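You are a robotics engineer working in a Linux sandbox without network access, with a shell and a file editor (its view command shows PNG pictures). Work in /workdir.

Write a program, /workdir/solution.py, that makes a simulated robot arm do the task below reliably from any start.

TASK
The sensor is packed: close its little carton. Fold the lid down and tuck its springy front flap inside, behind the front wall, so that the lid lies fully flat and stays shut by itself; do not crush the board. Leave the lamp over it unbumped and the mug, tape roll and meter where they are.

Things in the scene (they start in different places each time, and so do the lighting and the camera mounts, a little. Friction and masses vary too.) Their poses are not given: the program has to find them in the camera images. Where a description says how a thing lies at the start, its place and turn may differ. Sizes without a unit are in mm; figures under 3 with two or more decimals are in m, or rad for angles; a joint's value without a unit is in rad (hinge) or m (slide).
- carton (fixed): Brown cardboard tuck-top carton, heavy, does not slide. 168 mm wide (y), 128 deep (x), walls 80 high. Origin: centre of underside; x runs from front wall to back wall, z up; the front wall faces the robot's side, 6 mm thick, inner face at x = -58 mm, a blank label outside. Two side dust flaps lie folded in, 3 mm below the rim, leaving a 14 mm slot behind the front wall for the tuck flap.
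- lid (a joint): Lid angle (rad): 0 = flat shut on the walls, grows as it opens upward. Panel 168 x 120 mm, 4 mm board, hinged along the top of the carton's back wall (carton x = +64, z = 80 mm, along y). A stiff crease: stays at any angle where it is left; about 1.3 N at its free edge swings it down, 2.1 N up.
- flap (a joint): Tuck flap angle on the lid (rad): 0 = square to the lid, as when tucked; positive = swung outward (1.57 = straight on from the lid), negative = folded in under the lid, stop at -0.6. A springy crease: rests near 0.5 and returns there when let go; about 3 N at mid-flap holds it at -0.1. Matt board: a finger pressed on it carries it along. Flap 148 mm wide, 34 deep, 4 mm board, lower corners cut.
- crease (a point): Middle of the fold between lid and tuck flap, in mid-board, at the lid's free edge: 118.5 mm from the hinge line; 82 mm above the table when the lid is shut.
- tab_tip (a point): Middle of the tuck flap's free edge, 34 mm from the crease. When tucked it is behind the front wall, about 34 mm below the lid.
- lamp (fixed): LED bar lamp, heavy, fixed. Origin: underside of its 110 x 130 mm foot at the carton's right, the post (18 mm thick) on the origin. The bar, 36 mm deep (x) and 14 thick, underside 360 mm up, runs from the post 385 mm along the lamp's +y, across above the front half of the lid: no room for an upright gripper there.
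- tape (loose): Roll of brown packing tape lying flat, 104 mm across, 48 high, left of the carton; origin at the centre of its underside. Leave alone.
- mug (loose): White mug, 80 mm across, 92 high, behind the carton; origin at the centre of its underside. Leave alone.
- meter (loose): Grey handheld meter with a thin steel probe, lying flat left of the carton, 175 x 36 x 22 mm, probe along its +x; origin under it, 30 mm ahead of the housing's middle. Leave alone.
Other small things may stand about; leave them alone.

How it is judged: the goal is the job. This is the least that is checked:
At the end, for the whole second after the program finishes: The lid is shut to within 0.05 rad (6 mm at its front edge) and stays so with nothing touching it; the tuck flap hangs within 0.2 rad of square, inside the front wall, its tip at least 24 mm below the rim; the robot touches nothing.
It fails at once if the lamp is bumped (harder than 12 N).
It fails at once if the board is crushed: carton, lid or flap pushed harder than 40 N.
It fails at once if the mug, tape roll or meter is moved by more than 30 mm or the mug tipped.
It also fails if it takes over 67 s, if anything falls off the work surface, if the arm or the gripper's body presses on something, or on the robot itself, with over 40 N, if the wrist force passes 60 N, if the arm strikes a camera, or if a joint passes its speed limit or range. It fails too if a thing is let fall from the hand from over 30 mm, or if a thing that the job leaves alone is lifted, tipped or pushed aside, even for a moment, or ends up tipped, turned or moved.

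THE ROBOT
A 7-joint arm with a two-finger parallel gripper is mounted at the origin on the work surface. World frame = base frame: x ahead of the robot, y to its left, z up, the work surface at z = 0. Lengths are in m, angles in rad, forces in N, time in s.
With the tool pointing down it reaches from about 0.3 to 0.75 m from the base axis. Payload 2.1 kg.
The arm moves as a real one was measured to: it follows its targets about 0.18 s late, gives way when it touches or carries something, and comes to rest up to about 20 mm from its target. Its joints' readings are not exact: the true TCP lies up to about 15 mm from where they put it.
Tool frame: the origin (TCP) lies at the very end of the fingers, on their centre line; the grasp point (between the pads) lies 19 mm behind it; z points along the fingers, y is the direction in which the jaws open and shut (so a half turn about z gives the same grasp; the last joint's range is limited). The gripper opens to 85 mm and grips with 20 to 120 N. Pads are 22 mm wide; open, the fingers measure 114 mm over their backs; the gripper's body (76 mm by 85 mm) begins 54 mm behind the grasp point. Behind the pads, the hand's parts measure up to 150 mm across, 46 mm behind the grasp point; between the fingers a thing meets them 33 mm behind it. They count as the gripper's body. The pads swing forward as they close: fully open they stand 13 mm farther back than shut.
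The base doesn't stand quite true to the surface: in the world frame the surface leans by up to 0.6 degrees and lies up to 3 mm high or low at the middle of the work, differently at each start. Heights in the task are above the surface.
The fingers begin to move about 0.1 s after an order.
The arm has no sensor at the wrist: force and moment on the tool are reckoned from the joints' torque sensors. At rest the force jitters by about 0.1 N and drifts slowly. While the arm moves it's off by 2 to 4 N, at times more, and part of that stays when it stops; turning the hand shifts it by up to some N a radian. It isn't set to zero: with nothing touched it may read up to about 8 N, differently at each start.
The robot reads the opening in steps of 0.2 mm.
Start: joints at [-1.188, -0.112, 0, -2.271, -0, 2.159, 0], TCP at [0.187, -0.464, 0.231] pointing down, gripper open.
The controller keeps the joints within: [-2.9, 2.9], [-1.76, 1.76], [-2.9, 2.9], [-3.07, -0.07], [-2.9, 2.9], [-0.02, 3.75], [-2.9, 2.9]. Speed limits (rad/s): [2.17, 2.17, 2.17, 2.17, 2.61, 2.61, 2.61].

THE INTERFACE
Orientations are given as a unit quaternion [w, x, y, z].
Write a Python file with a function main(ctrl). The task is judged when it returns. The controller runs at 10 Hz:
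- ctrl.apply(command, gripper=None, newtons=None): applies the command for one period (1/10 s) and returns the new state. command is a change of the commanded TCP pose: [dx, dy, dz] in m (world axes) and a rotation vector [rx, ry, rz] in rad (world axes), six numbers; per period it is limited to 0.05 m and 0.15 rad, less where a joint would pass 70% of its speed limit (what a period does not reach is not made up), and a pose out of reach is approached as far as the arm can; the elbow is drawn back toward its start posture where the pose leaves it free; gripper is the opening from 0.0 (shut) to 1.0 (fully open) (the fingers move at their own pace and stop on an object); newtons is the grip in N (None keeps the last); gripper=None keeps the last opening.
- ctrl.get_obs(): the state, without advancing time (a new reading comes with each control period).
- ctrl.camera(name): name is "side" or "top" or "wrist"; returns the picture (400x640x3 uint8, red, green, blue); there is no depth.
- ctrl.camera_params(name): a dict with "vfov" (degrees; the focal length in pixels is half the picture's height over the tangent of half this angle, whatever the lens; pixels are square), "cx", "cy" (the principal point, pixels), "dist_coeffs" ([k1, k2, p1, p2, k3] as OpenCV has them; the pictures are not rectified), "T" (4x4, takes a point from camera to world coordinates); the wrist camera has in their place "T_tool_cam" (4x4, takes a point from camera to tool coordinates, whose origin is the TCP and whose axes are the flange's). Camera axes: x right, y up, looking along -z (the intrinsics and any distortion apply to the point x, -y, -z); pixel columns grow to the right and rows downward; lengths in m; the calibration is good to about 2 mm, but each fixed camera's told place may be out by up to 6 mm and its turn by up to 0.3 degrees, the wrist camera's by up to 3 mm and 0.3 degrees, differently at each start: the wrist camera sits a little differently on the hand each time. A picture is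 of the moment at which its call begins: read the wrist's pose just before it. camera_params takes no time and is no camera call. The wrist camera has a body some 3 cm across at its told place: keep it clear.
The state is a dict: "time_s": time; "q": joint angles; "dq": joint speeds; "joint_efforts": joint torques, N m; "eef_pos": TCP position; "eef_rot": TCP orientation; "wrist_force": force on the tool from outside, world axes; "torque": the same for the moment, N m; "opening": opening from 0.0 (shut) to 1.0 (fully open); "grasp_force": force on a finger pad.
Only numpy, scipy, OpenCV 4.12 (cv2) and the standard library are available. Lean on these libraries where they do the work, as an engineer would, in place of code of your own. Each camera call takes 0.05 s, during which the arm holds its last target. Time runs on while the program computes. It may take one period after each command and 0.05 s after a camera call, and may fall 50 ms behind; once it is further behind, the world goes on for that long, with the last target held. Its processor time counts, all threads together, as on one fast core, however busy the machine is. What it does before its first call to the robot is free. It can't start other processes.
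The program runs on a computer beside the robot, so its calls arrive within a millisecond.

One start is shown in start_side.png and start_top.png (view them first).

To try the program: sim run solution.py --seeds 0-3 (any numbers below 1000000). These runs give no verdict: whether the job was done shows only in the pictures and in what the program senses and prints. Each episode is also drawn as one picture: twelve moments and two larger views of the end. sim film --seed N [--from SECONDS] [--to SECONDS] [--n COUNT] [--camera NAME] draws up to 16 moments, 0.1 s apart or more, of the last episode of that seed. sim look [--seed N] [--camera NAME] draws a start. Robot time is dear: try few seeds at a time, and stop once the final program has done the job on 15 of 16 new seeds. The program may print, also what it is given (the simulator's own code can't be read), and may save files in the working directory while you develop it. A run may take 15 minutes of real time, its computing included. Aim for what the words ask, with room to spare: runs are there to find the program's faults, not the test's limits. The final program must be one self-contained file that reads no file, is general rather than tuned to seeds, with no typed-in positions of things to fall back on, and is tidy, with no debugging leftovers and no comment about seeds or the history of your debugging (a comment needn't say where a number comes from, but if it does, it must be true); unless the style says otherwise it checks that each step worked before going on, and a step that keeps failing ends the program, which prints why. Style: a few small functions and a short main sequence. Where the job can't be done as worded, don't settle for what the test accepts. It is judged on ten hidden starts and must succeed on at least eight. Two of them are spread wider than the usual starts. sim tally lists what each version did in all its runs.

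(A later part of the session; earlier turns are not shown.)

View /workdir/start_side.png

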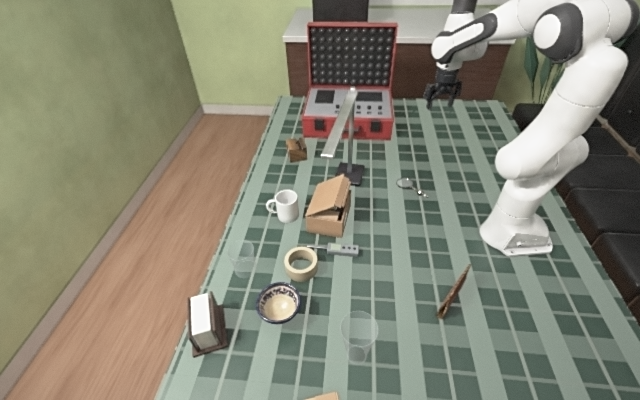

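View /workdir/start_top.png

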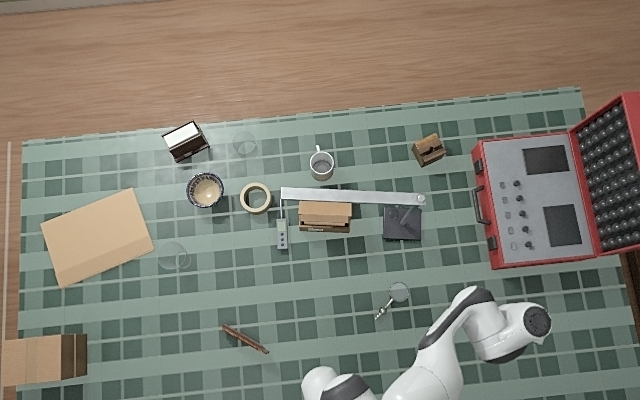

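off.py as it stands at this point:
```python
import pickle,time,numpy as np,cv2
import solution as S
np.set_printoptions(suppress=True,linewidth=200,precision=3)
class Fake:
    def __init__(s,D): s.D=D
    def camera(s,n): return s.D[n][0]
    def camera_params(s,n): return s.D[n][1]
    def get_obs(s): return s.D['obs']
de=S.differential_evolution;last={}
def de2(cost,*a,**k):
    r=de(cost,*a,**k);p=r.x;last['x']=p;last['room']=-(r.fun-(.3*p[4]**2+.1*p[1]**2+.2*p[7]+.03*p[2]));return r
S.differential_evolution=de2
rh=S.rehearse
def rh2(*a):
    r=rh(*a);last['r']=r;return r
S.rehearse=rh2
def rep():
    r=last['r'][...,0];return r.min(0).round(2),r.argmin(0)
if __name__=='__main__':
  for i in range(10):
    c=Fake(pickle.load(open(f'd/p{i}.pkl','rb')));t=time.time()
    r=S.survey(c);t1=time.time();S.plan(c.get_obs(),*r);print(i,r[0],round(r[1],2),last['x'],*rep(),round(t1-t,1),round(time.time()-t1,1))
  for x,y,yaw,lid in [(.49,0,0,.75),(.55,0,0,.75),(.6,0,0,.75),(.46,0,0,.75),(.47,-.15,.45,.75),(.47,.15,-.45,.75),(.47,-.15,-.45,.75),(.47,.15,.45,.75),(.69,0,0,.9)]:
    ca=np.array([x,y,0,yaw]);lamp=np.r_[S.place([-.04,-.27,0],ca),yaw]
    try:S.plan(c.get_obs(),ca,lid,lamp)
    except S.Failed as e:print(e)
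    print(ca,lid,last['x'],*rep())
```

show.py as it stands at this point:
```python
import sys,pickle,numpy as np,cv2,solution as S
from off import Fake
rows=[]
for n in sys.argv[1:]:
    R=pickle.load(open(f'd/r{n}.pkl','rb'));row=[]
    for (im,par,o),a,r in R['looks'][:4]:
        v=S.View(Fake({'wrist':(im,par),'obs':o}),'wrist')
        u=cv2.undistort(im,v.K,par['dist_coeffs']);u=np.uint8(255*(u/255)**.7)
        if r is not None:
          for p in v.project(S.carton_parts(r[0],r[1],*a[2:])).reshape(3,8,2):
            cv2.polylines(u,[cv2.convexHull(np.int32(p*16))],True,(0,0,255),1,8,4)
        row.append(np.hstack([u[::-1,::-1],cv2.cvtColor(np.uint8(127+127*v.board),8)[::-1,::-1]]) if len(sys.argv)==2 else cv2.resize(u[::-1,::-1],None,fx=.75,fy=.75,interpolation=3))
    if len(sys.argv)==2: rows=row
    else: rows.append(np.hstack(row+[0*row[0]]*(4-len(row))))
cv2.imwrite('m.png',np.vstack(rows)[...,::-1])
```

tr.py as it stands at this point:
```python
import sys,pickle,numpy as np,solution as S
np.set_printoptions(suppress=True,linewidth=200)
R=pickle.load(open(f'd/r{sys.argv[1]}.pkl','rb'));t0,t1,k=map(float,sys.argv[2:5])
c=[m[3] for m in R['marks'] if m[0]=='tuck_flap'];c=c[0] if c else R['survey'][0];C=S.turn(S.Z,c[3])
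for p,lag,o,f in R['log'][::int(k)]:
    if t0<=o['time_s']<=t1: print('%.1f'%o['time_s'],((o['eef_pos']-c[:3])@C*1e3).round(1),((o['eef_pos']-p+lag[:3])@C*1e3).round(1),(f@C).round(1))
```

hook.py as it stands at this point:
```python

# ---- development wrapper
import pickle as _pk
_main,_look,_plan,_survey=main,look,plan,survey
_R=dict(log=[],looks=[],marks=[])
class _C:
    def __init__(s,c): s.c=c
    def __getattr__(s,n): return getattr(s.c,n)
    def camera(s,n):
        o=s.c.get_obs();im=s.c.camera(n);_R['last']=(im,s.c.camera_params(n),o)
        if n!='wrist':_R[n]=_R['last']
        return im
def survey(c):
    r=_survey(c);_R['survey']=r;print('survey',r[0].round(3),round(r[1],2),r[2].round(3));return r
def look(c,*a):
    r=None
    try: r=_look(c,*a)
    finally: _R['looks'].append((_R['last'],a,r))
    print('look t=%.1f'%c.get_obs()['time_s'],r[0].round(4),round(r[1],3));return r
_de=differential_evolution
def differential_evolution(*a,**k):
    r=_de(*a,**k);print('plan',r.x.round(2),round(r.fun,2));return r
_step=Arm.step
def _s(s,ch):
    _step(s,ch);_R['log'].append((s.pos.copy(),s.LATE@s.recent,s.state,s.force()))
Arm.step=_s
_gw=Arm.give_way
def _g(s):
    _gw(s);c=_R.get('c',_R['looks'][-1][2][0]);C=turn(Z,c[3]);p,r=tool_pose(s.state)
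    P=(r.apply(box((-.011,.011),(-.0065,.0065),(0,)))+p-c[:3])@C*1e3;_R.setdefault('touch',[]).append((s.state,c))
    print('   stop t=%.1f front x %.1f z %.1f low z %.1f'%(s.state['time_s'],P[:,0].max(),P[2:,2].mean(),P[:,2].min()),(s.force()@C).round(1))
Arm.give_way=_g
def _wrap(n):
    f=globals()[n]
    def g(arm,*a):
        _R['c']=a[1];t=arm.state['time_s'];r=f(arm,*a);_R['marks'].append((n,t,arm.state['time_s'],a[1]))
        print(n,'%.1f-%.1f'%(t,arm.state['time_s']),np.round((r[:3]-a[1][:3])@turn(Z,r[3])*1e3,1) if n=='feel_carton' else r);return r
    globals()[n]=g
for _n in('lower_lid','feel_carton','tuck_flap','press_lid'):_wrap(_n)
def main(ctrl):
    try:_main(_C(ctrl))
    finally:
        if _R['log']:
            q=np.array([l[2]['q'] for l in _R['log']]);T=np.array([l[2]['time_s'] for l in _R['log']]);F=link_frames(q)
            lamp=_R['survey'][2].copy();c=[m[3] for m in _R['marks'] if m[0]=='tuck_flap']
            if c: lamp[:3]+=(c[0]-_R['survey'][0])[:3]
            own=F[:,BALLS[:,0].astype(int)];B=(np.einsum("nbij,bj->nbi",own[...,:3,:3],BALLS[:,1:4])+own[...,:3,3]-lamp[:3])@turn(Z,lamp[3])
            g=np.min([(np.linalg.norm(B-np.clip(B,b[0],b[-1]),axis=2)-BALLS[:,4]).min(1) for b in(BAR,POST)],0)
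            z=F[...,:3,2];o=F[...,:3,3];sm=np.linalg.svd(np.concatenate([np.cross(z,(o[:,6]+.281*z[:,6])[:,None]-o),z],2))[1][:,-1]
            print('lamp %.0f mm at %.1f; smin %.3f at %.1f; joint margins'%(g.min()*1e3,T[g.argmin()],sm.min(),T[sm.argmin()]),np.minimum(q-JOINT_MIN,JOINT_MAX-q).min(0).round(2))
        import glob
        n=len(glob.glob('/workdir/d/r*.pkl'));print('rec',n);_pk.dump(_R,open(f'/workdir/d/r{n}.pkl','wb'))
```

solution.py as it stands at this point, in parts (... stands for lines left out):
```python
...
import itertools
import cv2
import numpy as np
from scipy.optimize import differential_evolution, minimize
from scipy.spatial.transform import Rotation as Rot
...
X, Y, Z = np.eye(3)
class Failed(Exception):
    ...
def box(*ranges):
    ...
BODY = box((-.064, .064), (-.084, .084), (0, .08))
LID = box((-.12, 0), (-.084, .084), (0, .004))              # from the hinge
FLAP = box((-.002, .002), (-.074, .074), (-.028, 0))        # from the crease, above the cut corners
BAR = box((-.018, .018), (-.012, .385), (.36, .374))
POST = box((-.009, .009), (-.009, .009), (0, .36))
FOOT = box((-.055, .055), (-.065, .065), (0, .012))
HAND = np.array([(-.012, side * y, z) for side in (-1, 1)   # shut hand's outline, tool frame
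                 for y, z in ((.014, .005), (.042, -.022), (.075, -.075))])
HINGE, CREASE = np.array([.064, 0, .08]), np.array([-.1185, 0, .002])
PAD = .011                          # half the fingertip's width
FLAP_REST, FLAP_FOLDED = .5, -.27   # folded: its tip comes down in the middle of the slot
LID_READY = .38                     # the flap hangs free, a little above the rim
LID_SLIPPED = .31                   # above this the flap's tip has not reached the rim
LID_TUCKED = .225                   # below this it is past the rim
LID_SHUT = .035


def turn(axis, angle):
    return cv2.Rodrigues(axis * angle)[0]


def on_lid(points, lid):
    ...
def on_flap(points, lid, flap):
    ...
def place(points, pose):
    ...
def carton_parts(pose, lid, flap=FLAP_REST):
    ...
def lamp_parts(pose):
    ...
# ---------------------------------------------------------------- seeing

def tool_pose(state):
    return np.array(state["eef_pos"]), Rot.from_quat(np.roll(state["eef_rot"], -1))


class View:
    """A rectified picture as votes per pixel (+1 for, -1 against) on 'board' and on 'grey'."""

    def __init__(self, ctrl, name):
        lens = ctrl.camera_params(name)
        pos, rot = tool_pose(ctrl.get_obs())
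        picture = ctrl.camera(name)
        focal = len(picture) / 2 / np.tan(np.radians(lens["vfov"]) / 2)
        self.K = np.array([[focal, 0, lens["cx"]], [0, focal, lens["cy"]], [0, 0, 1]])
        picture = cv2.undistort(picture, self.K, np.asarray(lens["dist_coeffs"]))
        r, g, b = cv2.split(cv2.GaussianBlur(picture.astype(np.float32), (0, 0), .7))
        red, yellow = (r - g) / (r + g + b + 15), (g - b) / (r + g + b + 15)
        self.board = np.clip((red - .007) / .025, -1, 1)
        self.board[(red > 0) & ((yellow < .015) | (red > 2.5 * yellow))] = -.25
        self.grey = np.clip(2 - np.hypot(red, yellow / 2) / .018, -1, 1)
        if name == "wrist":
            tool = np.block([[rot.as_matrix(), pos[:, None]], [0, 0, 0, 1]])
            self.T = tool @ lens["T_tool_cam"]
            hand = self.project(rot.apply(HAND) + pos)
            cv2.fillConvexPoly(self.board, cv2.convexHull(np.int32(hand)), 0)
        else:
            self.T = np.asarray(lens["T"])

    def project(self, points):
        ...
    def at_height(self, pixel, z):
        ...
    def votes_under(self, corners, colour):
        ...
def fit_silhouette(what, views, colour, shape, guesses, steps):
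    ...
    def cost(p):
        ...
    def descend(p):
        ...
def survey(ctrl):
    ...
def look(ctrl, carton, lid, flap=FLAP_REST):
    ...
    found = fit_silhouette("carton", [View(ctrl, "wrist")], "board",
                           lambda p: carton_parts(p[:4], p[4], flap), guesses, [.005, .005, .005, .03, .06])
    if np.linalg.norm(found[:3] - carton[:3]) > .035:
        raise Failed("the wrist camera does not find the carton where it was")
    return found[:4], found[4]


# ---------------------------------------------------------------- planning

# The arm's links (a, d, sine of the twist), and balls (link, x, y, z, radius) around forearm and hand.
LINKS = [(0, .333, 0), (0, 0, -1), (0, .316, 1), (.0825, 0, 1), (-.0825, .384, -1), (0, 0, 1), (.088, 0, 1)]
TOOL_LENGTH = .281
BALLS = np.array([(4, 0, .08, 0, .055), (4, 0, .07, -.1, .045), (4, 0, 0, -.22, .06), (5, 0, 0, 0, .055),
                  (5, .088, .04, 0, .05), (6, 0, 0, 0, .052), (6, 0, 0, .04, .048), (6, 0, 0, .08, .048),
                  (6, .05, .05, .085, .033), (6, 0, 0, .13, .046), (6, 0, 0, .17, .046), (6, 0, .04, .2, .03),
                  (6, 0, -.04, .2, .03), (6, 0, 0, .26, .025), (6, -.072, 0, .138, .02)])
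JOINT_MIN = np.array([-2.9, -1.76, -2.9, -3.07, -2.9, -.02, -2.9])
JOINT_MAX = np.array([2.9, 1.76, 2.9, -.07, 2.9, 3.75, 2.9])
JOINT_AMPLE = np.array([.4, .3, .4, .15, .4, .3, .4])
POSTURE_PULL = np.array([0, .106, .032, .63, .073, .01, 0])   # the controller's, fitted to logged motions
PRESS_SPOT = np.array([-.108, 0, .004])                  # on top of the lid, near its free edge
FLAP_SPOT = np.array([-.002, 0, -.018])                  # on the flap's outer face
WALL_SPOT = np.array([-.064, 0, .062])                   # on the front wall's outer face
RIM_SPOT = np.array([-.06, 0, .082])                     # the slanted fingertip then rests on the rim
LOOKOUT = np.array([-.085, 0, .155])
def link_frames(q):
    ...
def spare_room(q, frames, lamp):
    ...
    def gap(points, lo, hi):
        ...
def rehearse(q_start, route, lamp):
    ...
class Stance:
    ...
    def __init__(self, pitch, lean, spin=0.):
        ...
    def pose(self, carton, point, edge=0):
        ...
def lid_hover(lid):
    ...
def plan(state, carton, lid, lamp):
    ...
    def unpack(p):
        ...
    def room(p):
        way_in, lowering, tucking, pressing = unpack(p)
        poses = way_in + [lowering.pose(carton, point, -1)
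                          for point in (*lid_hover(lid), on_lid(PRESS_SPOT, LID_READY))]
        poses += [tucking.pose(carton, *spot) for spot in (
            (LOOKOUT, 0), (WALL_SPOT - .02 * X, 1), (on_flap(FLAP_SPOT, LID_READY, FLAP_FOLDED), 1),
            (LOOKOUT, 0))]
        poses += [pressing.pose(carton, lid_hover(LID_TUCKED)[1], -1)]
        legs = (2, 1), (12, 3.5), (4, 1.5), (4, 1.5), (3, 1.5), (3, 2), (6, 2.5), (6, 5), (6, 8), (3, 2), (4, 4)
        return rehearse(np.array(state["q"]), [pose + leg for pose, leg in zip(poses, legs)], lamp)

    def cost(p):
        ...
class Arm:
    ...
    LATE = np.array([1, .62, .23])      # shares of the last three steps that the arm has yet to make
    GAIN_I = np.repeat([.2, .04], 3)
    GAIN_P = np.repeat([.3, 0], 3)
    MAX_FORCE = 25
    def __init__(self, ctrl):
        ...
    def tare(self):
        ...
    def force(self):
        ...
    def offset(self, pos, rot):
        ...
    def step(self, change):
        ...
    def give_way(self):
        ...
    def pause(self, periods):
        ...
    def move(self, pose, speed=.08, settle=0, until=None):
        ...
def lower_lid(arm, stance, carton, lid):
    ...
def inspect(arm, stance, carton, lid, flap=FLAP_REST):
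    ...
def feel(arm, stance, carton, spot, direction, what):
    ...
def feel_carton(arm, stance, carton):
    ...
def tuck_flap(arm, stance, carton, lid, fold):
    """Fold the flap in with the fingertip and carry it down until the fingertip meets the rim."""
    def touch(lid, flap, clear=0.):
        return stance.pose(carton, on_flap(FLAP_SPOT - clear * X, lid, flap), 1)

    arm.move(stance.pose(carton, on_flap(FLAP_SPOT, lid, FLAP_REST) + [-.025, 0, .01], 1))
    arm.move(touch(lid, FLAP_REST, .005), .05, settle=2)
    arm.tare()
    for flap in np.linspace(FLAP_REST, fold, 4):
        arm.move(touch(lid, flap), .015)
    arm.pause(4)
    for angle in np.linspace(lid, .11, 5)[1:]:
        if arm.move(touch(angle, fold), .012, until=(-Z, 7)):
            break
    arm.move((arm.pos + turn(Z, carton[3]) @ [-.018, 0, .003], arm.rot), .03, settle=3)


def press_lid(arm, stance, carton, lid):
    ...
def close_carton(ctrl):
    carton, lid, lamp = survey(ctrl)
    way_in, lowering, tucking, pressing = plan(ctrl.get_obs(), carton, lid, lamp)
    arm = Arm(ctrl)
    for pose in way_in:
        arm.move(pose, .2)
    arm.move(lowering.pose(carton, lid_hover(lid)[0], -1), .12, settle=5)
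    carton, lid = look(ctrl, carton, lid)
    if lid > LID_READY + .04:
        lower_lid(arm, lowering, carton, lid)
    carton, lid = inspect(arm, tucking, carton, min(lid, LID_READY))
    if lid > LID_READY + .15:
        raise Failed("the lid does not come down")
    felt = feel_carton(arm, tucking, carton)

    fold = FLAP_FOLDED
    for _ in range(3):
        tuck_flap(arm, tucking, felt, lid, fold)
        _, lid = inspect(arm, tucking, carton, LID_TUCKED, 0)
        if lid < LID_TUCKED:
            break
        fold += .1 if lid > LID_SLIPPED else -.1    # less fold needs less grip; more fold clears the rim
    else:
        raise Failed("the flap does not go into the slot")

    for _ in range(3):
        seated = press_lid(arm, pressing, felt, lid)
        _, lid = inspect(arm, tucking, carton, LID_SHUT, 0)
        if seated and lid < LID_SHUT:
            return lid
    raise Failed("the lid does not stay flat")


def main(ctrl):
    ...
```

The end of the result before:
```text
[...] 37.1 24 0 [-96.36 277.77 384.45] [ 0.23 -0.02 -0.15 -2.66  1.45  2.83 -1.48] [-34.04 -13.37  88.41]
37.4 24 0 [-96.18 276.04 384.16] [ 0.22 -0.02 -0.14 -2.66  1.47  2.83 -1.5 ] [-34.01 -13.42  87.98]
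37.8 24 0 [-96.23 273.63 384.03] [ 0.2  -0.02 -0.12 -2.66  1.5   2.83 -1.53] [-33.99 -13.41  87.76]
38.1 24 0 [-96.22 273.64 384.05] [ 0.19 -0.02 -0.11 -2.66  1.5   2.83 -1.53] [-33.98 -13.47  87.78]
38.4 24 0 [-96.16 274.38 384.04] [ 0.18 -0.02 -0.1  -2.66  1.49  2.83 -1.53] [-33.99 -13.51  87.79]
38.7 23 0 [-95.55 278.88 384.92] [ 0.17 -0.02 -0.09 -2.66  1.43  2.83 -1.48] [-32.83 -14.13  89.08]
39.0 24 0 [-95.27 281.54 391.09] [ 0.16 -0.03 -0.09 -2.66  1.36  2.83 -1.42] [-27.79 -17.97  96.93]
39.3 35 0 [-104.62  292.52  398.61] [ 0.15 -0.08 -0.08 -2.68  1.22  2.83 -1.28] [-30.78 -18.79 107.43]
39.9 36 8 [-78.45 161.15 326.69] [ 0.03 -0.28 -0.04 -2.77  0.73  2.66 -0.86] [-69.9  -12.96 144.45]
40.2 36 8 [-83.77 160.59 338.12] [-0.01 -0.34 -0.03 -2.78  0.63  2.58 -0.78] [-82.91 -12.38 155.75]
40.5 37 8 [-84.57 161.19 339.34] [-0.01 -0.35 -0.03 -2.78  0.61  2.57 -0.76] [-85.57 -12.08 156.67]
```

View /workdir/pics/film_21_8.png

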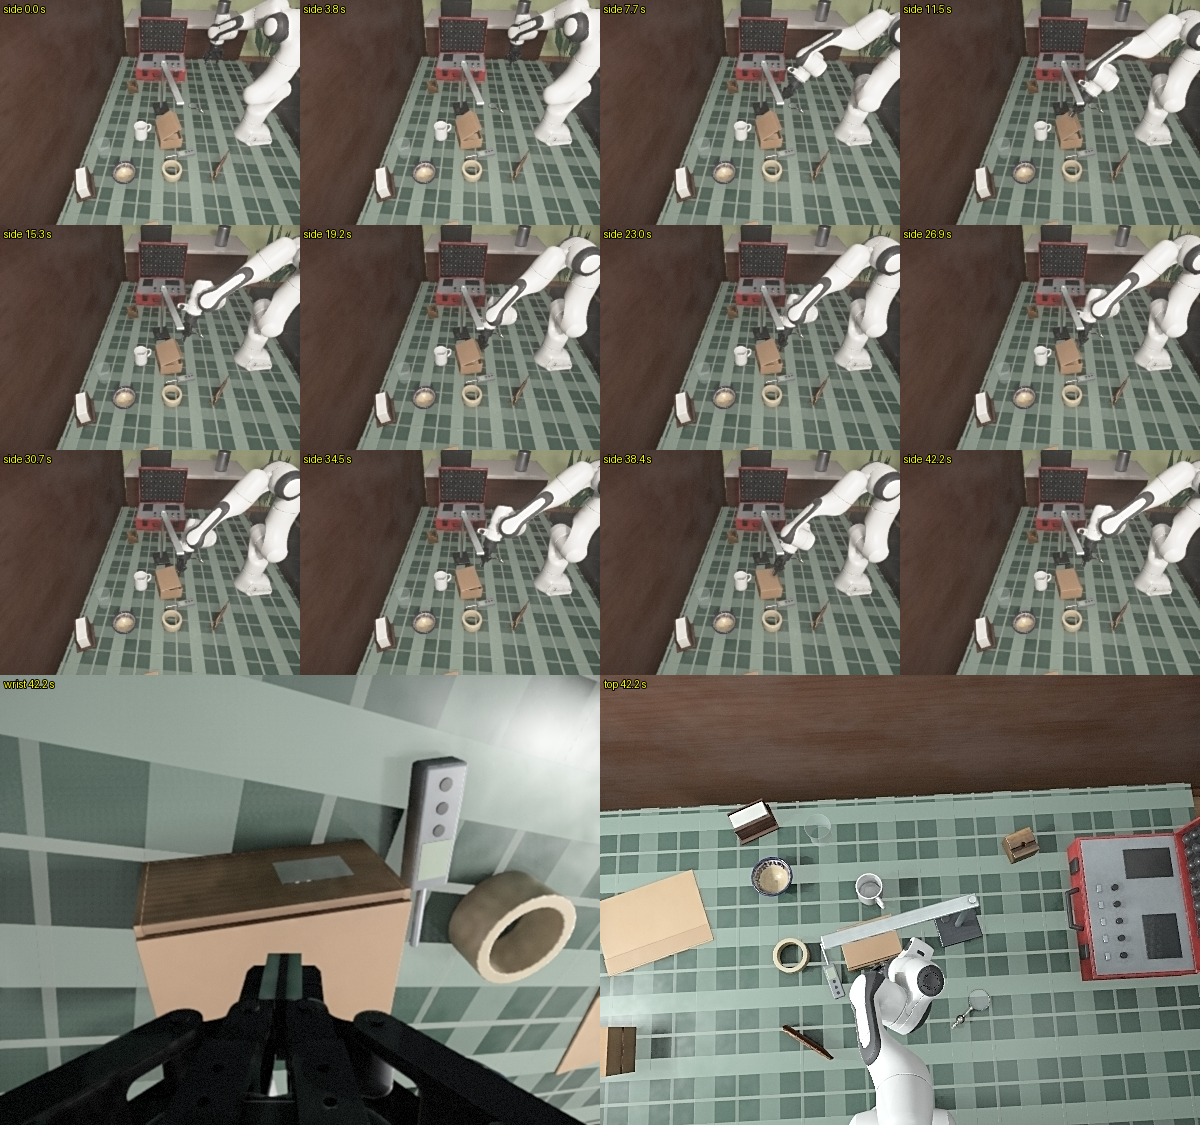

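```bash
cd /workdir; python3 - <<'E'
s=open('solution.py').read()
def rep(a,b):
    global s
    assert a in s,a
    s=s.replace(a,b)
rep("[pressing.pose(carton, lid_hover(LID_TUCKED)[1], -1)]","[pressing.pose(carton, point, -1) for point in (lid_hover(LID_TUCKED)[1], on_lid(PRESS_SPOT, -.04))]")
rep('''        legs = (2, 1), (12, 3.5), (4, 1.5), (4, 1.5), (3, 1.5), (3, 2), (6, 2.5), (6, 5), (6, 8), (3, 2), (4, 4)
''','''        legs = zip((2, 12, 4, 4, 3, 3, 6, 6, 6, 3, 3, 3), (1, 3.5, 1.5, 1.5, 1.5, 2, 2.5, 5, 8, 2, 1.5, 3))
''')
open('solution.py','w').write(s)
s=open('hook.py').read()
s=s.replace("    finally:\n        if _R['log']:","    finally:\n        _R['end']=[(ctrl.camera(n),ctrl.camera_params(n),ctrl.get_obs()) for n in('top','side')]\n        if _R['log']:")
open('hook.py','w').write(s)
E
(cat solution.py hook.py; cat <<'E'
_t=tuck_flap;_n=[0]
def tuck_flap(arm,st,c,lid,fold):
    _n[0]+=1;print('fold',fold);return _t(arm,st,c,lid,.12 if _n[0]==1 else fold)
E
) > devA.py
(cat solution.py hook.py; cat <<'E'
_t=tuck_flap;_n=[0]
def tuck_flap(arm,st,c,lid,fold):
    _n[0]+=1;print('fold',fold);return _t(arm,st,c,lid,-.55 if _n[0]==1 else fold)
E
) > devB.py
sim run devA.py --seeds 3; sim run devB.py --seeds 4
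cat > t14.py <<'E'
import sys,pickle,numpy as np,cv2,solution as S
from off import Fake
rows=[]
for n in sys.argv[1:]:
  row=[]
  for im,par,o in pickle.load(open(f'd/r{n}.pkl','rb'))['end']:
    v=S.View(Fake({'top':(im,par),'obs':o}),'top');F=S.link_frames(o['q'][None])[0]
    u=cv2.resize(cv2.undistort(im,v.K,par['dist_coeffs']),None,fx=4,fy=4,interpolation=2)
    for b in S.BALLS:
        P=(F[int(b[0])]@[*b[1:4],1])[:3];c=v.project(P[None])[0]*4+1.5
        cv2.circle(u,tuple(int(x) for x in c),int(4*v.K[0,0]*b[4]/-((P-v.T[:3,3])@v.T[:3,2])),(255,0,0),1)
        if b[0]==6 and b[3]==.04:cc=c.astype(int)
    row.append(u[cc[1]-300:cc[1]+300,cc[0]-350:cc[0]+350])
  rows.append(np.hstack(row))
cv2.imwrite('m.png',np.vstack(rows)[...,::-1])
E
python3 t14.py 9 10
```

View /workdir/m.png

```text
seed 3: ran (40.89 s, 3.29 s of it while the program computed)
  peaks (forces smoothed over 0.04 s; joint_speed as a share of its limit): {'wrist_N': 11.77, 'joint_speed': 0.65}
  printed:
    survey [ 0.649 -0.06   0.     0.061] 0.62 [ 0.633 -0.339  0.     0.022]
    plan [ 0.77 -0.14  0.01  0.41 -0.17 -0.17 -0.11  0.2   0.21  0.14] 0.08
    look t=9.2 [ 0.6564 -0.0606  0.0088  0.0879] 0.528
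    lower_lid 9.1-12.8 None
    look t=14.6 [ 0.656  -0.0605  0.0114  0.0786] 0.366
       stop t=18.8 front x -61.9 z 61.8 low z 52.1 [-9.5  0.9  4.6]
       stop t=23.2 front x -57.7 z 77.1 low z 67.5 [-2.7  2.2  7.8]
    feel_carton 14.5-23.9 [ 2.   0.  -4.8]
    fold -0.27
       stop t=29.7 front x -58.5 z 90.6 low z 81.0 [-6.   0.3  8. ]
    tuck_flap 23.9-30.7 None
    look t=32.7 [ 0.656  -0.0612  0.0111  0.0809] 0.216
       stop t=36.4 front x -26.4 z 96.5 low z 84.1 [-8.4  1.6 10.3]
    press_lid 32.5-37.5 True
    look t=39.5 [ 0.656  -0.0618  0.0114  0.0727] 0.025
    Carton closed; the lid is seen at 0.025 rad.
    lamp 32 mm at 34.2; smin 0.091 at 9.4; joint margins [1.71 1.41 2.58 0.35 0.97 0.77 0.96]
    rec 9
seed 3 drawn, picture: /workdir/pics/film_22_3.png
1 run
seed 4: ran (58.41 s, 2.41 s of it while the program computed)
  peaks (forces smoothed over 0.04 s; joint_speed as a share of its limit): {'wrist_N': 18.11, 'joint_speed': 0.36}
  printed:
    survey [ 0.625 -0.015  0.    -0.353] 0.63 [ 0.507 -0.263  0.    -0.391]
    plan [ 0.69  0.22  0.04  0.55  0.25 -0.1   0.09  0.22  0.18  0.15] 0.11
    look t=9.1 [ 0.6312 -0.0163  0.0083 -0.3279] 0.645
    lower_lid 9.0-13.2 None
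    look t=15.0 [ 0.6318 -0.0163  0.0081 -0.3245] 0.416
       stop t=18.8 front x -65.0 z 61.7 low z 49.2 [-8.3 -2.9  5.6]
       stop t=22.7 front x -62.0 z 80.3 low z 67.7 [-4.8  0.1 10.3]
    feel_carton 14.9-23.4 [-1.1  0.  -1.5]
    fold -0.27
       stop t=30.7 front x -45.2 z 89.5 low z 76.8 [-10.    1.2  11. ]
    tuck_flap 23.4-31.7 None
    look t=33.7 [ 0.631  -0.0158  0.0096 -0.3184] 0.258
    fold -0.37
       stop t=39.2 front x -49.8 z 88.3 low z 75.7 [-11.1  -2.2  12.8]
    tuck_flap 33.5-40.2 None
    look t=42.0 [ 0.6315 -0.016   0.0085 -0.3222] 0.23
    fold -0.47
       stop t=47.1 front x -49.9 z 88.4 low z 75.8 [-9.  -3.2 10.4]
    tuck_flap 42.0-48.1 None
    look t=50.0 [ 0.6314 -0.0159  0.0087 -0.3218] 0.213
       stop t=53.9 front x -27.4 z 95.0 low z 79.7 [-9.1 -1.4 12. ]
    press_lid 49.9-55.0 True
    look t=57.0 [ 0.6312 -0.0163  0.009  -0.3234] -0.008
    Carton closed; the lid is seen at -0.008 rad.
    lamp 31 mm at 11.3; smin 0.082 at 15.3; joint margins [1.   1.07 0.82 0.22 2.47 0.49 1.83]
    rec 10
seed 4 drawn, picture: /workdir/pics/film_23_4.png
1 run
```

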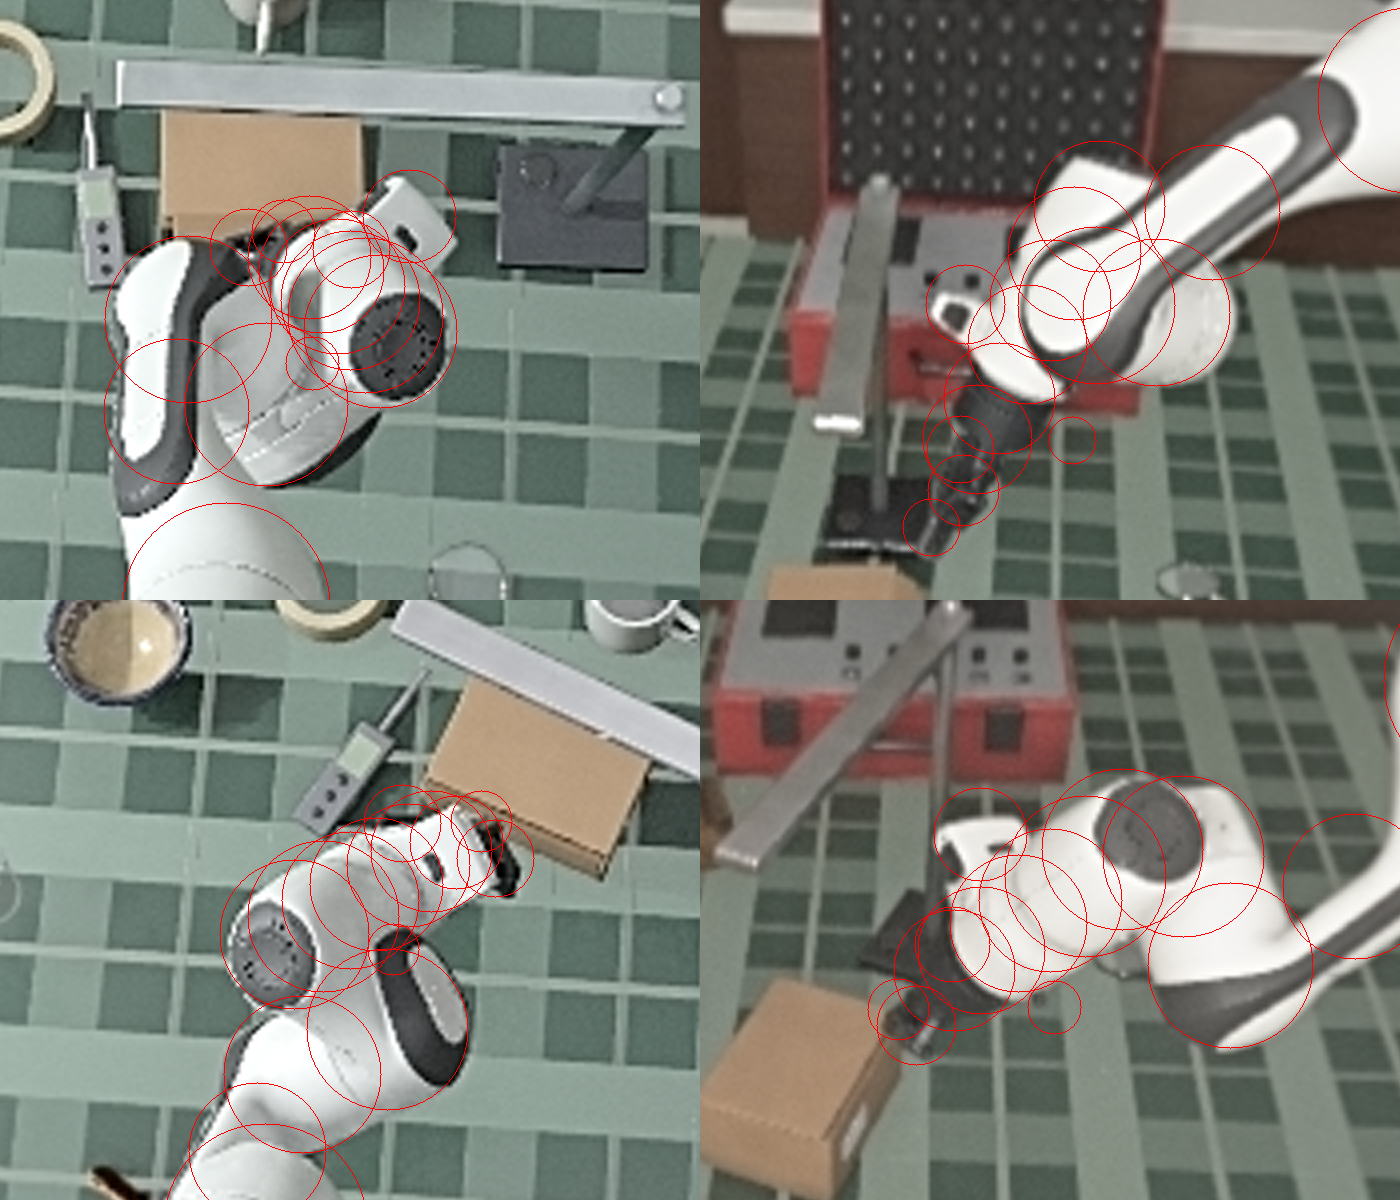

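```bash
cd /workdir; python3 show.py 9 10 8; python3 tr.py 9 21 37 3
```

View /workdir/m.png

```text
21.2 [-77.9  -6.9  93.2] [-7.8  0.9 -0.3] [-0.6 -0.8  0.3]
21.5 [-73.9  -7.1  89.5] [-3.8  0.7 -1.5] [ 0.8  0.1 -0.9]
21.8 [-71.7  -7.2  87.8] [-1.6  0.6  0.3] [0.7 1.6 1.6]
22.1 [-70.   -7.3  86.2] [0.1 0.4 2.2] [ 0.7 -0.5  0.6]
22.4 [-70.1  -6.8  82. ] [0.  1.  1.4] [1.  0.5 0.8]
22.7 [-70.   -6.2  78. ] [0.1 1.5 0.9] [0.4 0.1 3.8]
23.0 [-69.9  -6.3  77.8] [0.2 1.5 4.2] [-0.4  0.6  5.5]
23.4 [-69.7  -6.3  77.7] [ 0.5  0.  -0.1] [-2.6  1.1  7.1]
23.7 [-70.3  -6.4  78.1] [ 9.   0.5 -3. ] [2.5 2.1 2.1]
24.0 [-81.8 -10.8  78.6] [ 8.9 -3.1 -6.6] [ 4.  -0.7 -0.1]
24.3 [-89.2 -11.5  89.2] [ 3.5 -3.8 -1.5] [ 1.9  0.8 -0.5]
24.6 [-90.8  -9.5 106.1] [ 3.7 -1.7 -0.3] [ 2.3 -0.2 -0.6]
24.9 [-94.5  -8.1 119.7] [ 1.4 -0.4  1.3] [ 3.  -0.1 -0.5]
25.2 [-95.7  -7.7 120.9] [-2.8  0.1  2. ] [ 2.3  1.6 -0.4]
25.5 [-93.6  -4.9 120.3] [-10.8   2.9   4.3] [ 1.4  0.5 -0.6]
25.8 [-80.7  -5.9 116.1] [-5.6  1.8  2.2] [ 3.2 -1.2 -0.1]
26.1 [-75.1  -8.1 112. ] [-1.2 -0.3 -1.3] [-1.   0.8 -0.5]
26.4 [-73.6  -7.6 111.5] [-1.8  0.2  0.9] [-1.3  0.3  0.3]
26.7 [-71.   -7.6 108.7] [-1.5  0.2  0.8] [-2.  -1.5  0.2]
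27.0 [-67.9  -7.7 106.2] [-1.   0.1  0.7] [-1.4 -0.5  1.5]
27.3 [-66.7  -7.8 105.4] [-0.5  0.   0.4] [-2.3 -1.7  0.9]
27.6 [-66.6  -7.8 105.3] [-0.3 -0.   0.8] [-2.4 -1.8  1.1]
27.9 [-67.1  -7.5 102.9] [-0.1  0.2  1.4] [-1.7 -3.1  2.8]
28.2 [-68.3  -7.7  98.1] [-0.7  0.1 -0.1] [-1.1 -1.9  1.8]
28.5 [-68.6  -7.6  94.5] [-0.4  0.2 -0.3] [-1.  -0.7  1.8]
28.8 [-68.6  -7.6  91.4] [ 0.   0.2 -0.1] [-0.8  0.1  1.5]
29.1 [-69.   -7.6  87.9] [ 0.1  0.2 -0.2] [-2.3  0.2  2.4]
29.4 [-68.9  -7.6  86.5] [0.4 0.2 1.8] [-3.9 -0.1  4.7]
29.8 [-68.7  -7.6  86.4] [ 0.1 -0.1  0. ] [-5.5  0.4  7.2]
30.1 [-68.9  -7.6  86.4] [ 5.5 -0.1 -0.9] [-2.4 -0.2  5.4]
30.4 [-73.3  -7.8  83.3] [ 8.7 -0.3 -5.3] [-0.2 -0.9  1.7]
30.7 [-82.4  -8.5  84. ] [ 4.4 -0.9 -5.4] [0.3 0.2 1. ]
31.0 [-84.5  -9.   89.9] [ 2.3 -1.4 -1.4] [ 0.1 -0.4 -0.7]
31.3 [-83.   -9.3 103.9] [ 3.9 -1.5 -2.1] [-1.1  0.2 -0.3]
31.6 [-84.2  -9.7 130.6] [ 2.7 -1.6  0.6] [-0.9 -2.1 -0.8]
31.9 [-86.5  -8.4 153.5] [0.5 0.  2.2] [ 0.9 -0.5 -1.7]
32.2 [-87.8  -8.5 160. ] [-0.8  0.   0.5] [-0.  -0.6 -1.1]
32.5 [-88.3  -8.5 159.5] [-1.4  0.  -0.3] [-1.8 -1.  -0.9]
33.0 [-88.4  -8.1 159.4] [-3.2  0.5  0.6] [-1.  -0.9  0.3]
33.3 [-83.8  -5.2 157.3] [-12.    3.6   5.8] [-0.5  0.2  0.8]
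33.6 [-59.7  -7.4 142.3] [-8.7  1.7  2.4] [-1.2 -1.2  0.5]
33.9 [-36.2  -7.1 127.5] [-1.3  2.4 -3.6] [-1.7  0.1  0.6]
34.2 [-29.9  -9.1 127.5] [ 1.3  0.4 -1.5] [-0.2  0.   1.1]
34.5 [-30.3  -9.6 125.8] [ 1.4 -0.1  2.6] [-0.2  0.8 -0. ]
34.8 [-32.6  -8.8 115.1] [-0.1  0.7  0.2] [ 0.2 -0.2  2.6]
35.1 [-33.9  -8.8 109.4] [-0.7  0.7  2.7] [-1.8 -0.4  2.7]
35.4 [-35.4  -8.9 100. ] [-1.4  0.6  1.5] [-1.7 -0.7  4.5]
35.7 [-35.7  -9.   95.5] [-1.5  0.5  1.8] [-3.2 -0.5  5.7]
36.0 [-35.7  -9.   93.7] [-1.5  0.5  3.4] [-4.9 -0.1  6.6]
36.3 [-35.7  -9.1  91.4] [-1.5  0.4  4.6] [-8.1  0.7  9.6]
36.7 [-35.7  -9.2  90.9] [ 0.1 -0.1 -0.5] [-7.6  1.6  9.1]
37.0 [-35.7  -9.2  90.9] [ 0.1 -0.1 -0.8] [-7.6  1.3  9. ]
```

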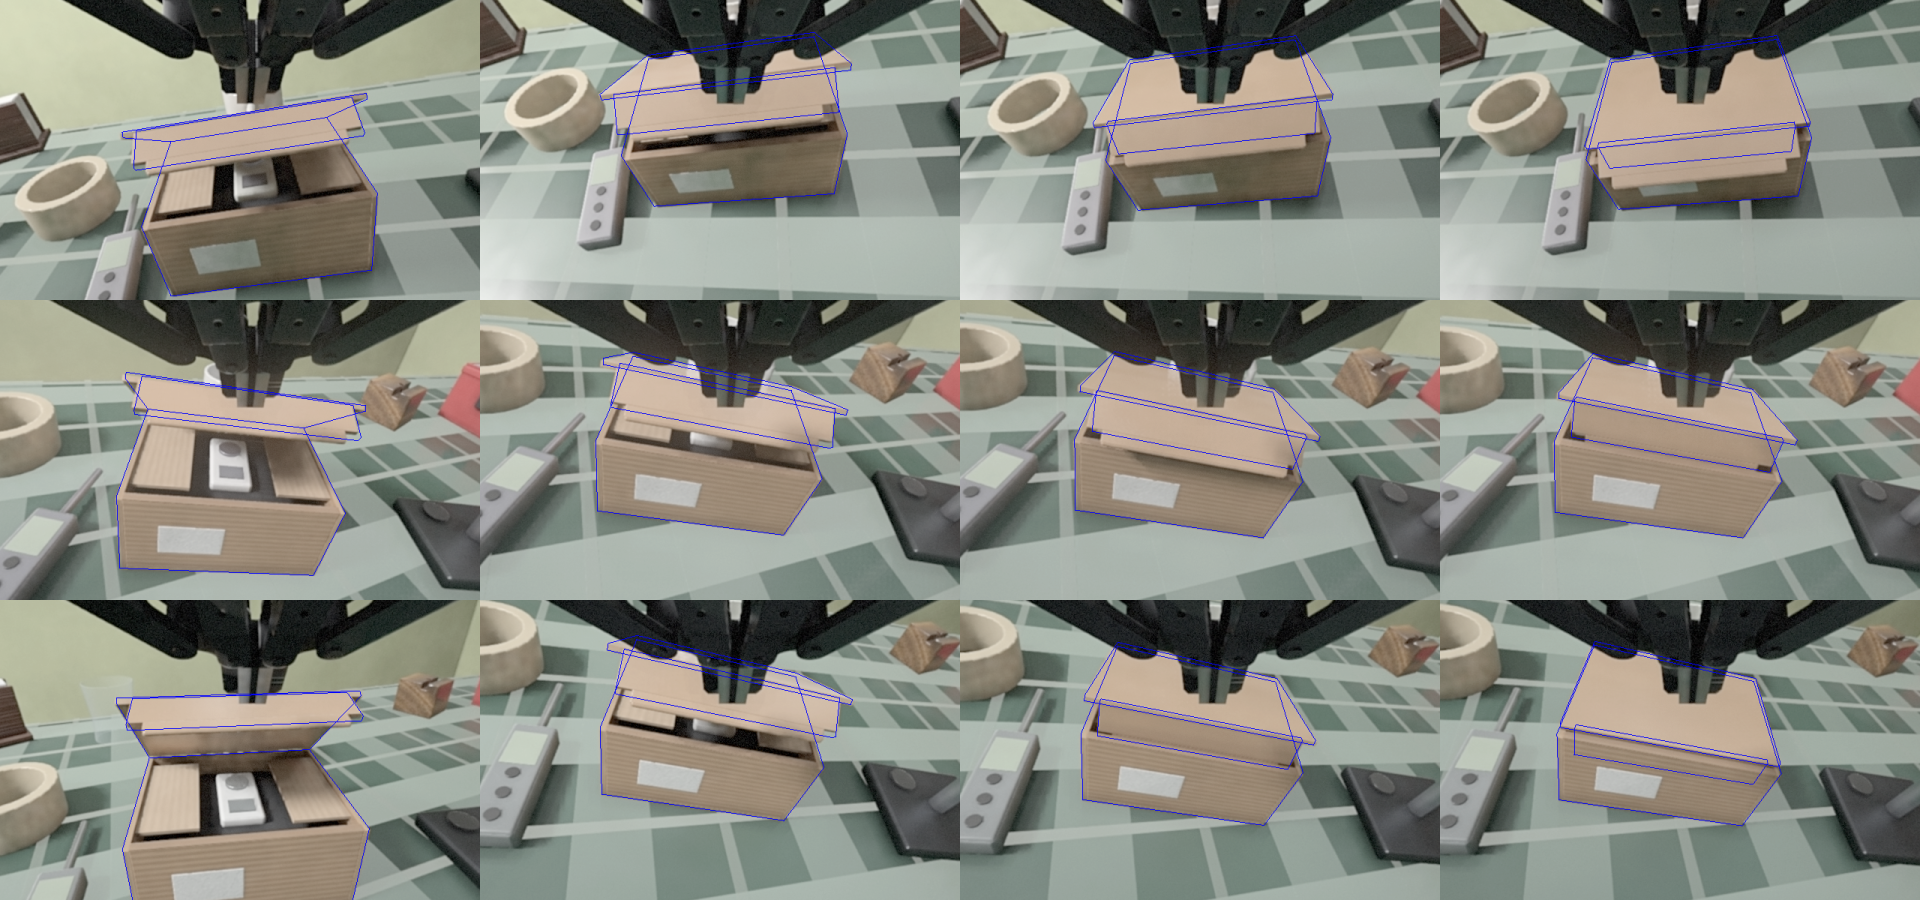

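```bash
cd /workdir; cat > t15.py <<'E'
import sys,glob,pickle,numpy as np,cv2,solution as S
from off import Fake
T=[]
for n in range(int(sys.argv[1]),len(glob.glob('d/r*.pkl'))):
  R=pickle.load(open(f'd/r{n}.pkl','rb'))
  for k,((im,par,o),a,r) in enumerate(R['looks'][2:6 if n!=1 else 4]):
    v=S.View(Fake({'wrist':(im,par),'obs':o}),'wrist');u=cv2.undistort(im,v.K,par['dist_coeffs'])
    z,y=np.meshgrid(np.arange(.11,.04,-.0005),np.arange(.09,-.09,-.0005),indexing='ij')
    px=v.project(S.place(np.c_[0*z.ravel()-.064,y.ravel(),z.ravel()],r[0])).reshape(*z.shape,2).astype(np.float32)
    w=cv2.remap(u,px,None,cv2.INTER_LINEAR)
    L=np.log(cv2.blur(w.astype(np.float32).mean(2),(15,1))+5)[:,70:-70]
    g=abs(np.median(L[3:]-L[:-3],1));zz=z[1:-2,0]
    rim=g[(zz>.078)&(zz<.089)].max();wall=g[(zz>.054)&(zz<.075)].max()
    print(n,k,round(r[1],3),'rim %.3f wall %.3f'%(rim,wall),'OUT' if wall>rim else '')
    w=np.uint8(np.clip(w*(150/w.mean()),0,255));P=np.zeros((len(w),100,3),np.uint8)
    cv2.polylines(P,[np.int32(np.c_[g*400,np.arange(len(g))+1])],False,(255,255,255));P[60,::3]=(255,0,0)
    cv2.putText(w,f'{n}.{k}',(2,135),0,.5,(0,0,255));T.append(np.hstack([w,P]))
T+=[0*T[0]]*(-len(T)%4)
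cv2.imwrite('m.png',np.vstack([np.hstack(T[i:i+4]) for i in range(0,len(T),4)])[...,::-1])
E
python3 t15.py 0
```

View /workdir/m.png

```text
0 0 0.155 rim 0.240 wall 0.114 
0 1 -0.004 rim 0.454 wall 0.118 
1 0 0.122 rim 0.097 wall 0.059 
1 1 -0.01 rim 0.331 wall 0.061 
2 0 0.169 rim 0.231 wall 0.049 
2 1 0.005 rim 0.426 wall 0.040 
3 0 0.198 rim 0.124 wall 0.062 
3 1 -0.001 rim 0.970 wall 0.051 
4 0 0.148 rim 0.110 wall 0.053 
4 1 -0.016 rim 0.125 wall 0.053 
5 0 0.176 rim 0.070 wall 0.050 
5 1 -0.014 rim 0.288 wall 0.054 
6 0 0.182 rim 0.116 wall 0.062 
6 1 0.003 rim 0.921 wall 0.046 
7 0 0.172 rim 0.491 wall 0.031 
7 1 -0.007 rim 0.771 wall 0.051 
8 0 0.179 rim 0.142 wall 0.082 
8 1 -0.012 rim 0.410 wall 0.083 
9 0 0.216 rim 0.038 wall 0.374 OUT
9 1 0.025 rim 0.005 wall 0.030 OUT
10 0 0.258 rim 0.798 wall 0.116 
10 1 0.23 rim 0.126 wall 0.085 
10 2 0.213 rim 0.125 wall 0.089 
10 3 -0.008 rim 0.377 wall 0.083
```

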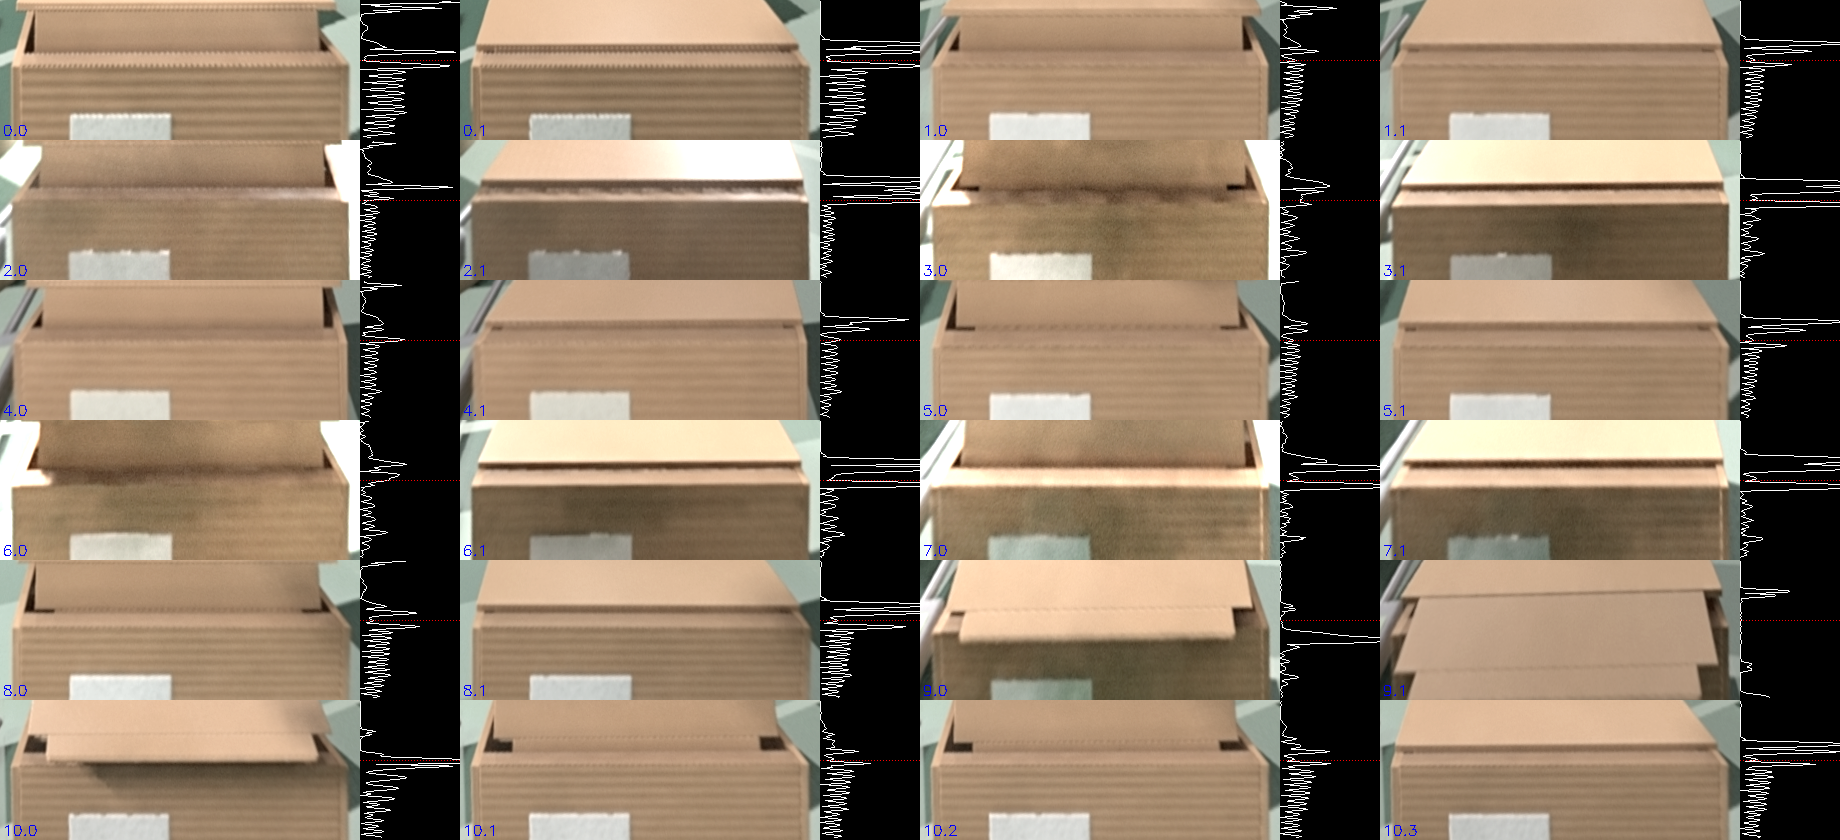

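```bash
cd /workdir; python3 - <<'E'
s=open('solution.py').read()
def rep(a,b):
    global s
    assert a in s,a
    s=s.replace(a,b)
rep('''        self.board = np.clip(''','''        self.light = np.log(r + g + b + 15)
        self.board = np.clip(''')
rep('''"""A rectified picture as votes per pixel (+1 for, -1 against) on 'board' and on 'grey'."""''','''"""A rectified picture: its brightness, and votes per pixel (+1 for, -1 against) on 'board' and 'grey'."""''')
a=s.index("def look(");b=s.index("# ---------------------------------------------------------------- planning")
s=s[:a]+'''def flap_inside(view, carton):
    """Whether the rim's inner edge shows. A flap left outside hides it and makes an edge lower down."""
    z, y = np.meshgrid(np.arange(.054, .09, .0005), np.linspace(-.055, .055, 200), indexing="ij")
    wall = np.stack([np.full_like(z, WALL_SPOT[0]), y, z], -1).reshape(-1, 3)
    pixels = np.float32(view.project(place(wall, carton))).reshape(*z.shape, 2)
    light = cv2.blur(cv2.remap(view.light, pixels, None, cv2.INTER_LINEAR), (15, 1))
    edges, height = abs(np.median(light[3:] - light[:-3], 1)), z[1:-2, 0]
    return edges[height > .082].max() > max(.25 * edges[height < .081].max(), .015)


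def look(ctrl, carton, lid, flap=FLAP_REST):
    """With the wrist camera: the carton's pose, its lid angle, and whether the flap is in the slot."""
    view = View(ctrl, "wrist")
    guesses = [(*carton, lid + change) for change in (-.08, 0, .08)]
    found = fit_silhouette("carton", [view], "board", lambda p: carton_parts(p[:4], p[4], flap),
                           guesses, [.005, .005, .005, .03, .06])
    if np.linalg.norm(found[:3] - carton[:3]) > .04:
        raise Failed("the wrist camera does not find the carton where it was")
    return found[:4], found[4], found[4] < LID_AT_RIM and flap_inside(view, found[:4])


'''+s[b:]
rep('''LID_SLIPPED = .31                   # above this the flap's tip has not reached the rim
LID_TUCKED = .225                   # below this it is past the rim
''','''LID_AT_RIM = .25                    # below this the flap's tip is lower than the rim
LID_TUCKED = .2                     # about as far as the fingertip can carry the flap
''')
rep('''    for flap in np.linspace(FLAP_REST, fold, 4):
        arm.move(touch(lid, flap), .015)
    arm.pause(4)
    for angle in np.linspace(lid, .11, 5)[1:]:''','''    top = max(lid, LID_AT_RIM + .1)     # after a miss, the flap is first carried back up over the rim
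    for angle, flap in (lid, FLAP_REST), (lid, .15), (top, 0), (top, fold):
        arm.move(touch(angle, flap), .015)
    arm.pause(4)
    for angle in np.linspace(top, .11, 5)[1:]:''')
a=s.index("    carton, lid = look(ctrl");b=s.index("def main")
s=s[:a]+'''    carton, lid, _ = look(ctrl, carton, lid)
    if lid > LID_READY + .04:
        lower_lid(arm, lowering, carton, lid)
    carton, lid, _ = inspect(arm, tucking, carton, min(lid, LID_READY))
    if lid > LID_READY + .15:
        raise Failed("the lid does not come down")
    felt = feel_carton(arm, tucking, carton)

    for fold in FLAP_FOLDED, FLAP_FOLDED - .08, FLAP_FOLDED + .1:
        tuck_flap(arm, tucking, felt, lid, fold)
        _, lid, tucked = inspect(arm, tucking, carton, LID_TUCKED, 0)
        if tucked:
            break
    else:
        raise Failed("the flap does not go into the slot")

    for _ in range(3):
        seated = press_lid(arm, pressing, felt, lid)
        _, lid, tucked = inspect(arm, tucking, carton, LID_SHUT, 0)
        if not tucked:
            raise Failed("the flap is not inside after pressing the lid")
        if seated and lid < LID_SHUT:
            return lid
    raise Failed("the lid does not stay flat")


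'''+s[b:]
open('solution.py','w').write(s)
s=open('hook.py').read().replace("r[0].round(4),round(r[1],3));return r","r[0].round(4),round(r[1],3),r[2]);return r")
open('hook.py','w').write(s)
s=open('t15.py').read().replace("rim=g[(zz>.078)&(zz<.089)].max();wall=g[(zz>.054)&(zz<.075)].max()","g=abs(np.median((lambda L:L[3:]-L[:-3])(cv2.blur(cv2.remap(v.light,px,None,1),(15,1))[:,70:-70]),1));rim=g[(zz>.082)&(zz<.089)].max();wall=g[(zz>.054)&(zz<.081)].max()").replace("'OUT' if wall>rim else ''","round(rim/wall,2),S.flap_inside(v,r[0])")
open('t15.py','w').write(s)
E
python3 t15.py 0
(cat solution.py hook.py; tail -3 devA.py) > devA2.py; sim run devA2.py --seeds 3
```

```text
0 0 0.155 rim 0.201 wall 0.200 1.0 True
0 1 -0.004 rim 0.380 wall 0.241 1.57 True
1 0 0.122 rim 0.082 wall 0.049 1.67 True
1 1 -0.01 rim 0.288 wall 0.103 2.8 True
2 0 0.169 rim 0.185 wall 0.065 2.84 True
2 1 0.005 rim 0.270 wall 0.361 0.75 True
3 0 0.198 rim 0.122 wall 0.067 1.82 True
3 1 -0.001 rim 0.848 wall 0.556 1.53 True
4 0 0.148 rim 0.056 wall 0.095 0.59 True
4 1 -0.016 rim 0.108 wall 0.045 2.38 True
5 0 0.176 rim 0.060 wall 0.040 1.5 True
5 1 -0.014 rim 0.256 wall 0.092 2.77 True
6 0 0.182 rim 0.103 wall 0.073 1.41 True
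6 1 0.003 rim 0.786 wall 0.527 1.49 True
7 0 0.172 rim 0.406 wall 0.364 1.11 True
7 1 -0.007 rim 0.631 wall 0.447 1.41 True
8 0 0.179 rim 0.122 wall 0.127 0.97 True
8 1 -0.012 rim 0.365 wall 0.184 1.98 True
9 0 0.216 rim 0.026 wall 0.338 0.08 False
9 1 0.025 rim 0.003 wall 0.026 0.12 False
10 0 0.258 rim 0.059 wall 0.682 0.09 False
10 1 0.23 rim 0.079 wall 0.097 0.82 True
10 2 0.213 rim 0.104 wall 0.098 1.06 True
10 3 -0.008 rim 0.328 wall 0.150 2.19 True
seed 3: ran (52.14 s, 3.39 s of it while the program computed)
  peaks (forces smoothed over 0.04 s; joint_speed as a share of its limit): {'wrist_N': 13.82, 'joint_speed': 0.61}
  printed:
    survey [ 0.649 -0.06   0.     0.061] 0.62 [ 0.633 -0.339  0.     0.022]
    plan [ 0.76 -0.17  0.    0.42 -0.15 -0.15 -0.12  0.2   0.19  0.13] 0.08
    look t=9.1 [ 0.6563 -0.0606  0.0087  0.0913] 0.526 False
    lower_lid 9.0-12.7 None
    look t=14.5 [ 0.6562 -0.0605  0.0116  0.0756] 0.36 False
       stop t=18.6 front x -61.9 z 61.7 low z 52.0 [-6.2 -1.2  4.1]
       stop t=23.0 front x -57.5 z 76.9 low z 67.3 [-5.6  0.2  8.7]
    feel_carton 14.4-23.7 [ 2.  0. -5.]
    fold -0.27
       stop t=29.9 front x -58.1 z 90.7 low z 81.0 [-4.2  0.4  9.1]
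    tuck_flap 23.7-30.9 None
    look t=32.9 [ 0.6561 -0.061   0.0114  0.0782] 0.216 False
    fold -0.35000000000000003
       stop t=40.6 front x -51.8 z 85.2 low z 75.5 [-10.7  -0.5   9. ]
    tuck_flap 32.7-41.6 None
    look t=43.6 [ 0.6564 -0.0613  0.0112  0.0792] 0.153 True
       stop t=47.6 front x -24.7 z 93.5 low z 81.1 [-4.8  0.9  9.9]
    press_lid 43.5-48.7 True
    look t=50.7 [ 0.6557 -0.0616  0.0127  0.076 ] -0.054 True
    Carton closed; the lid is seen at -0.054 rad.
    lamp 36 mm at 45.2; smin 0.082 at 47.8; joint margins [1.71 1.42 2.5  0.39 1.06 0.71 1.04]
    rec 11
seed 3 drawn, picture: /workdir/pics/film_24_3.png
1 run
```

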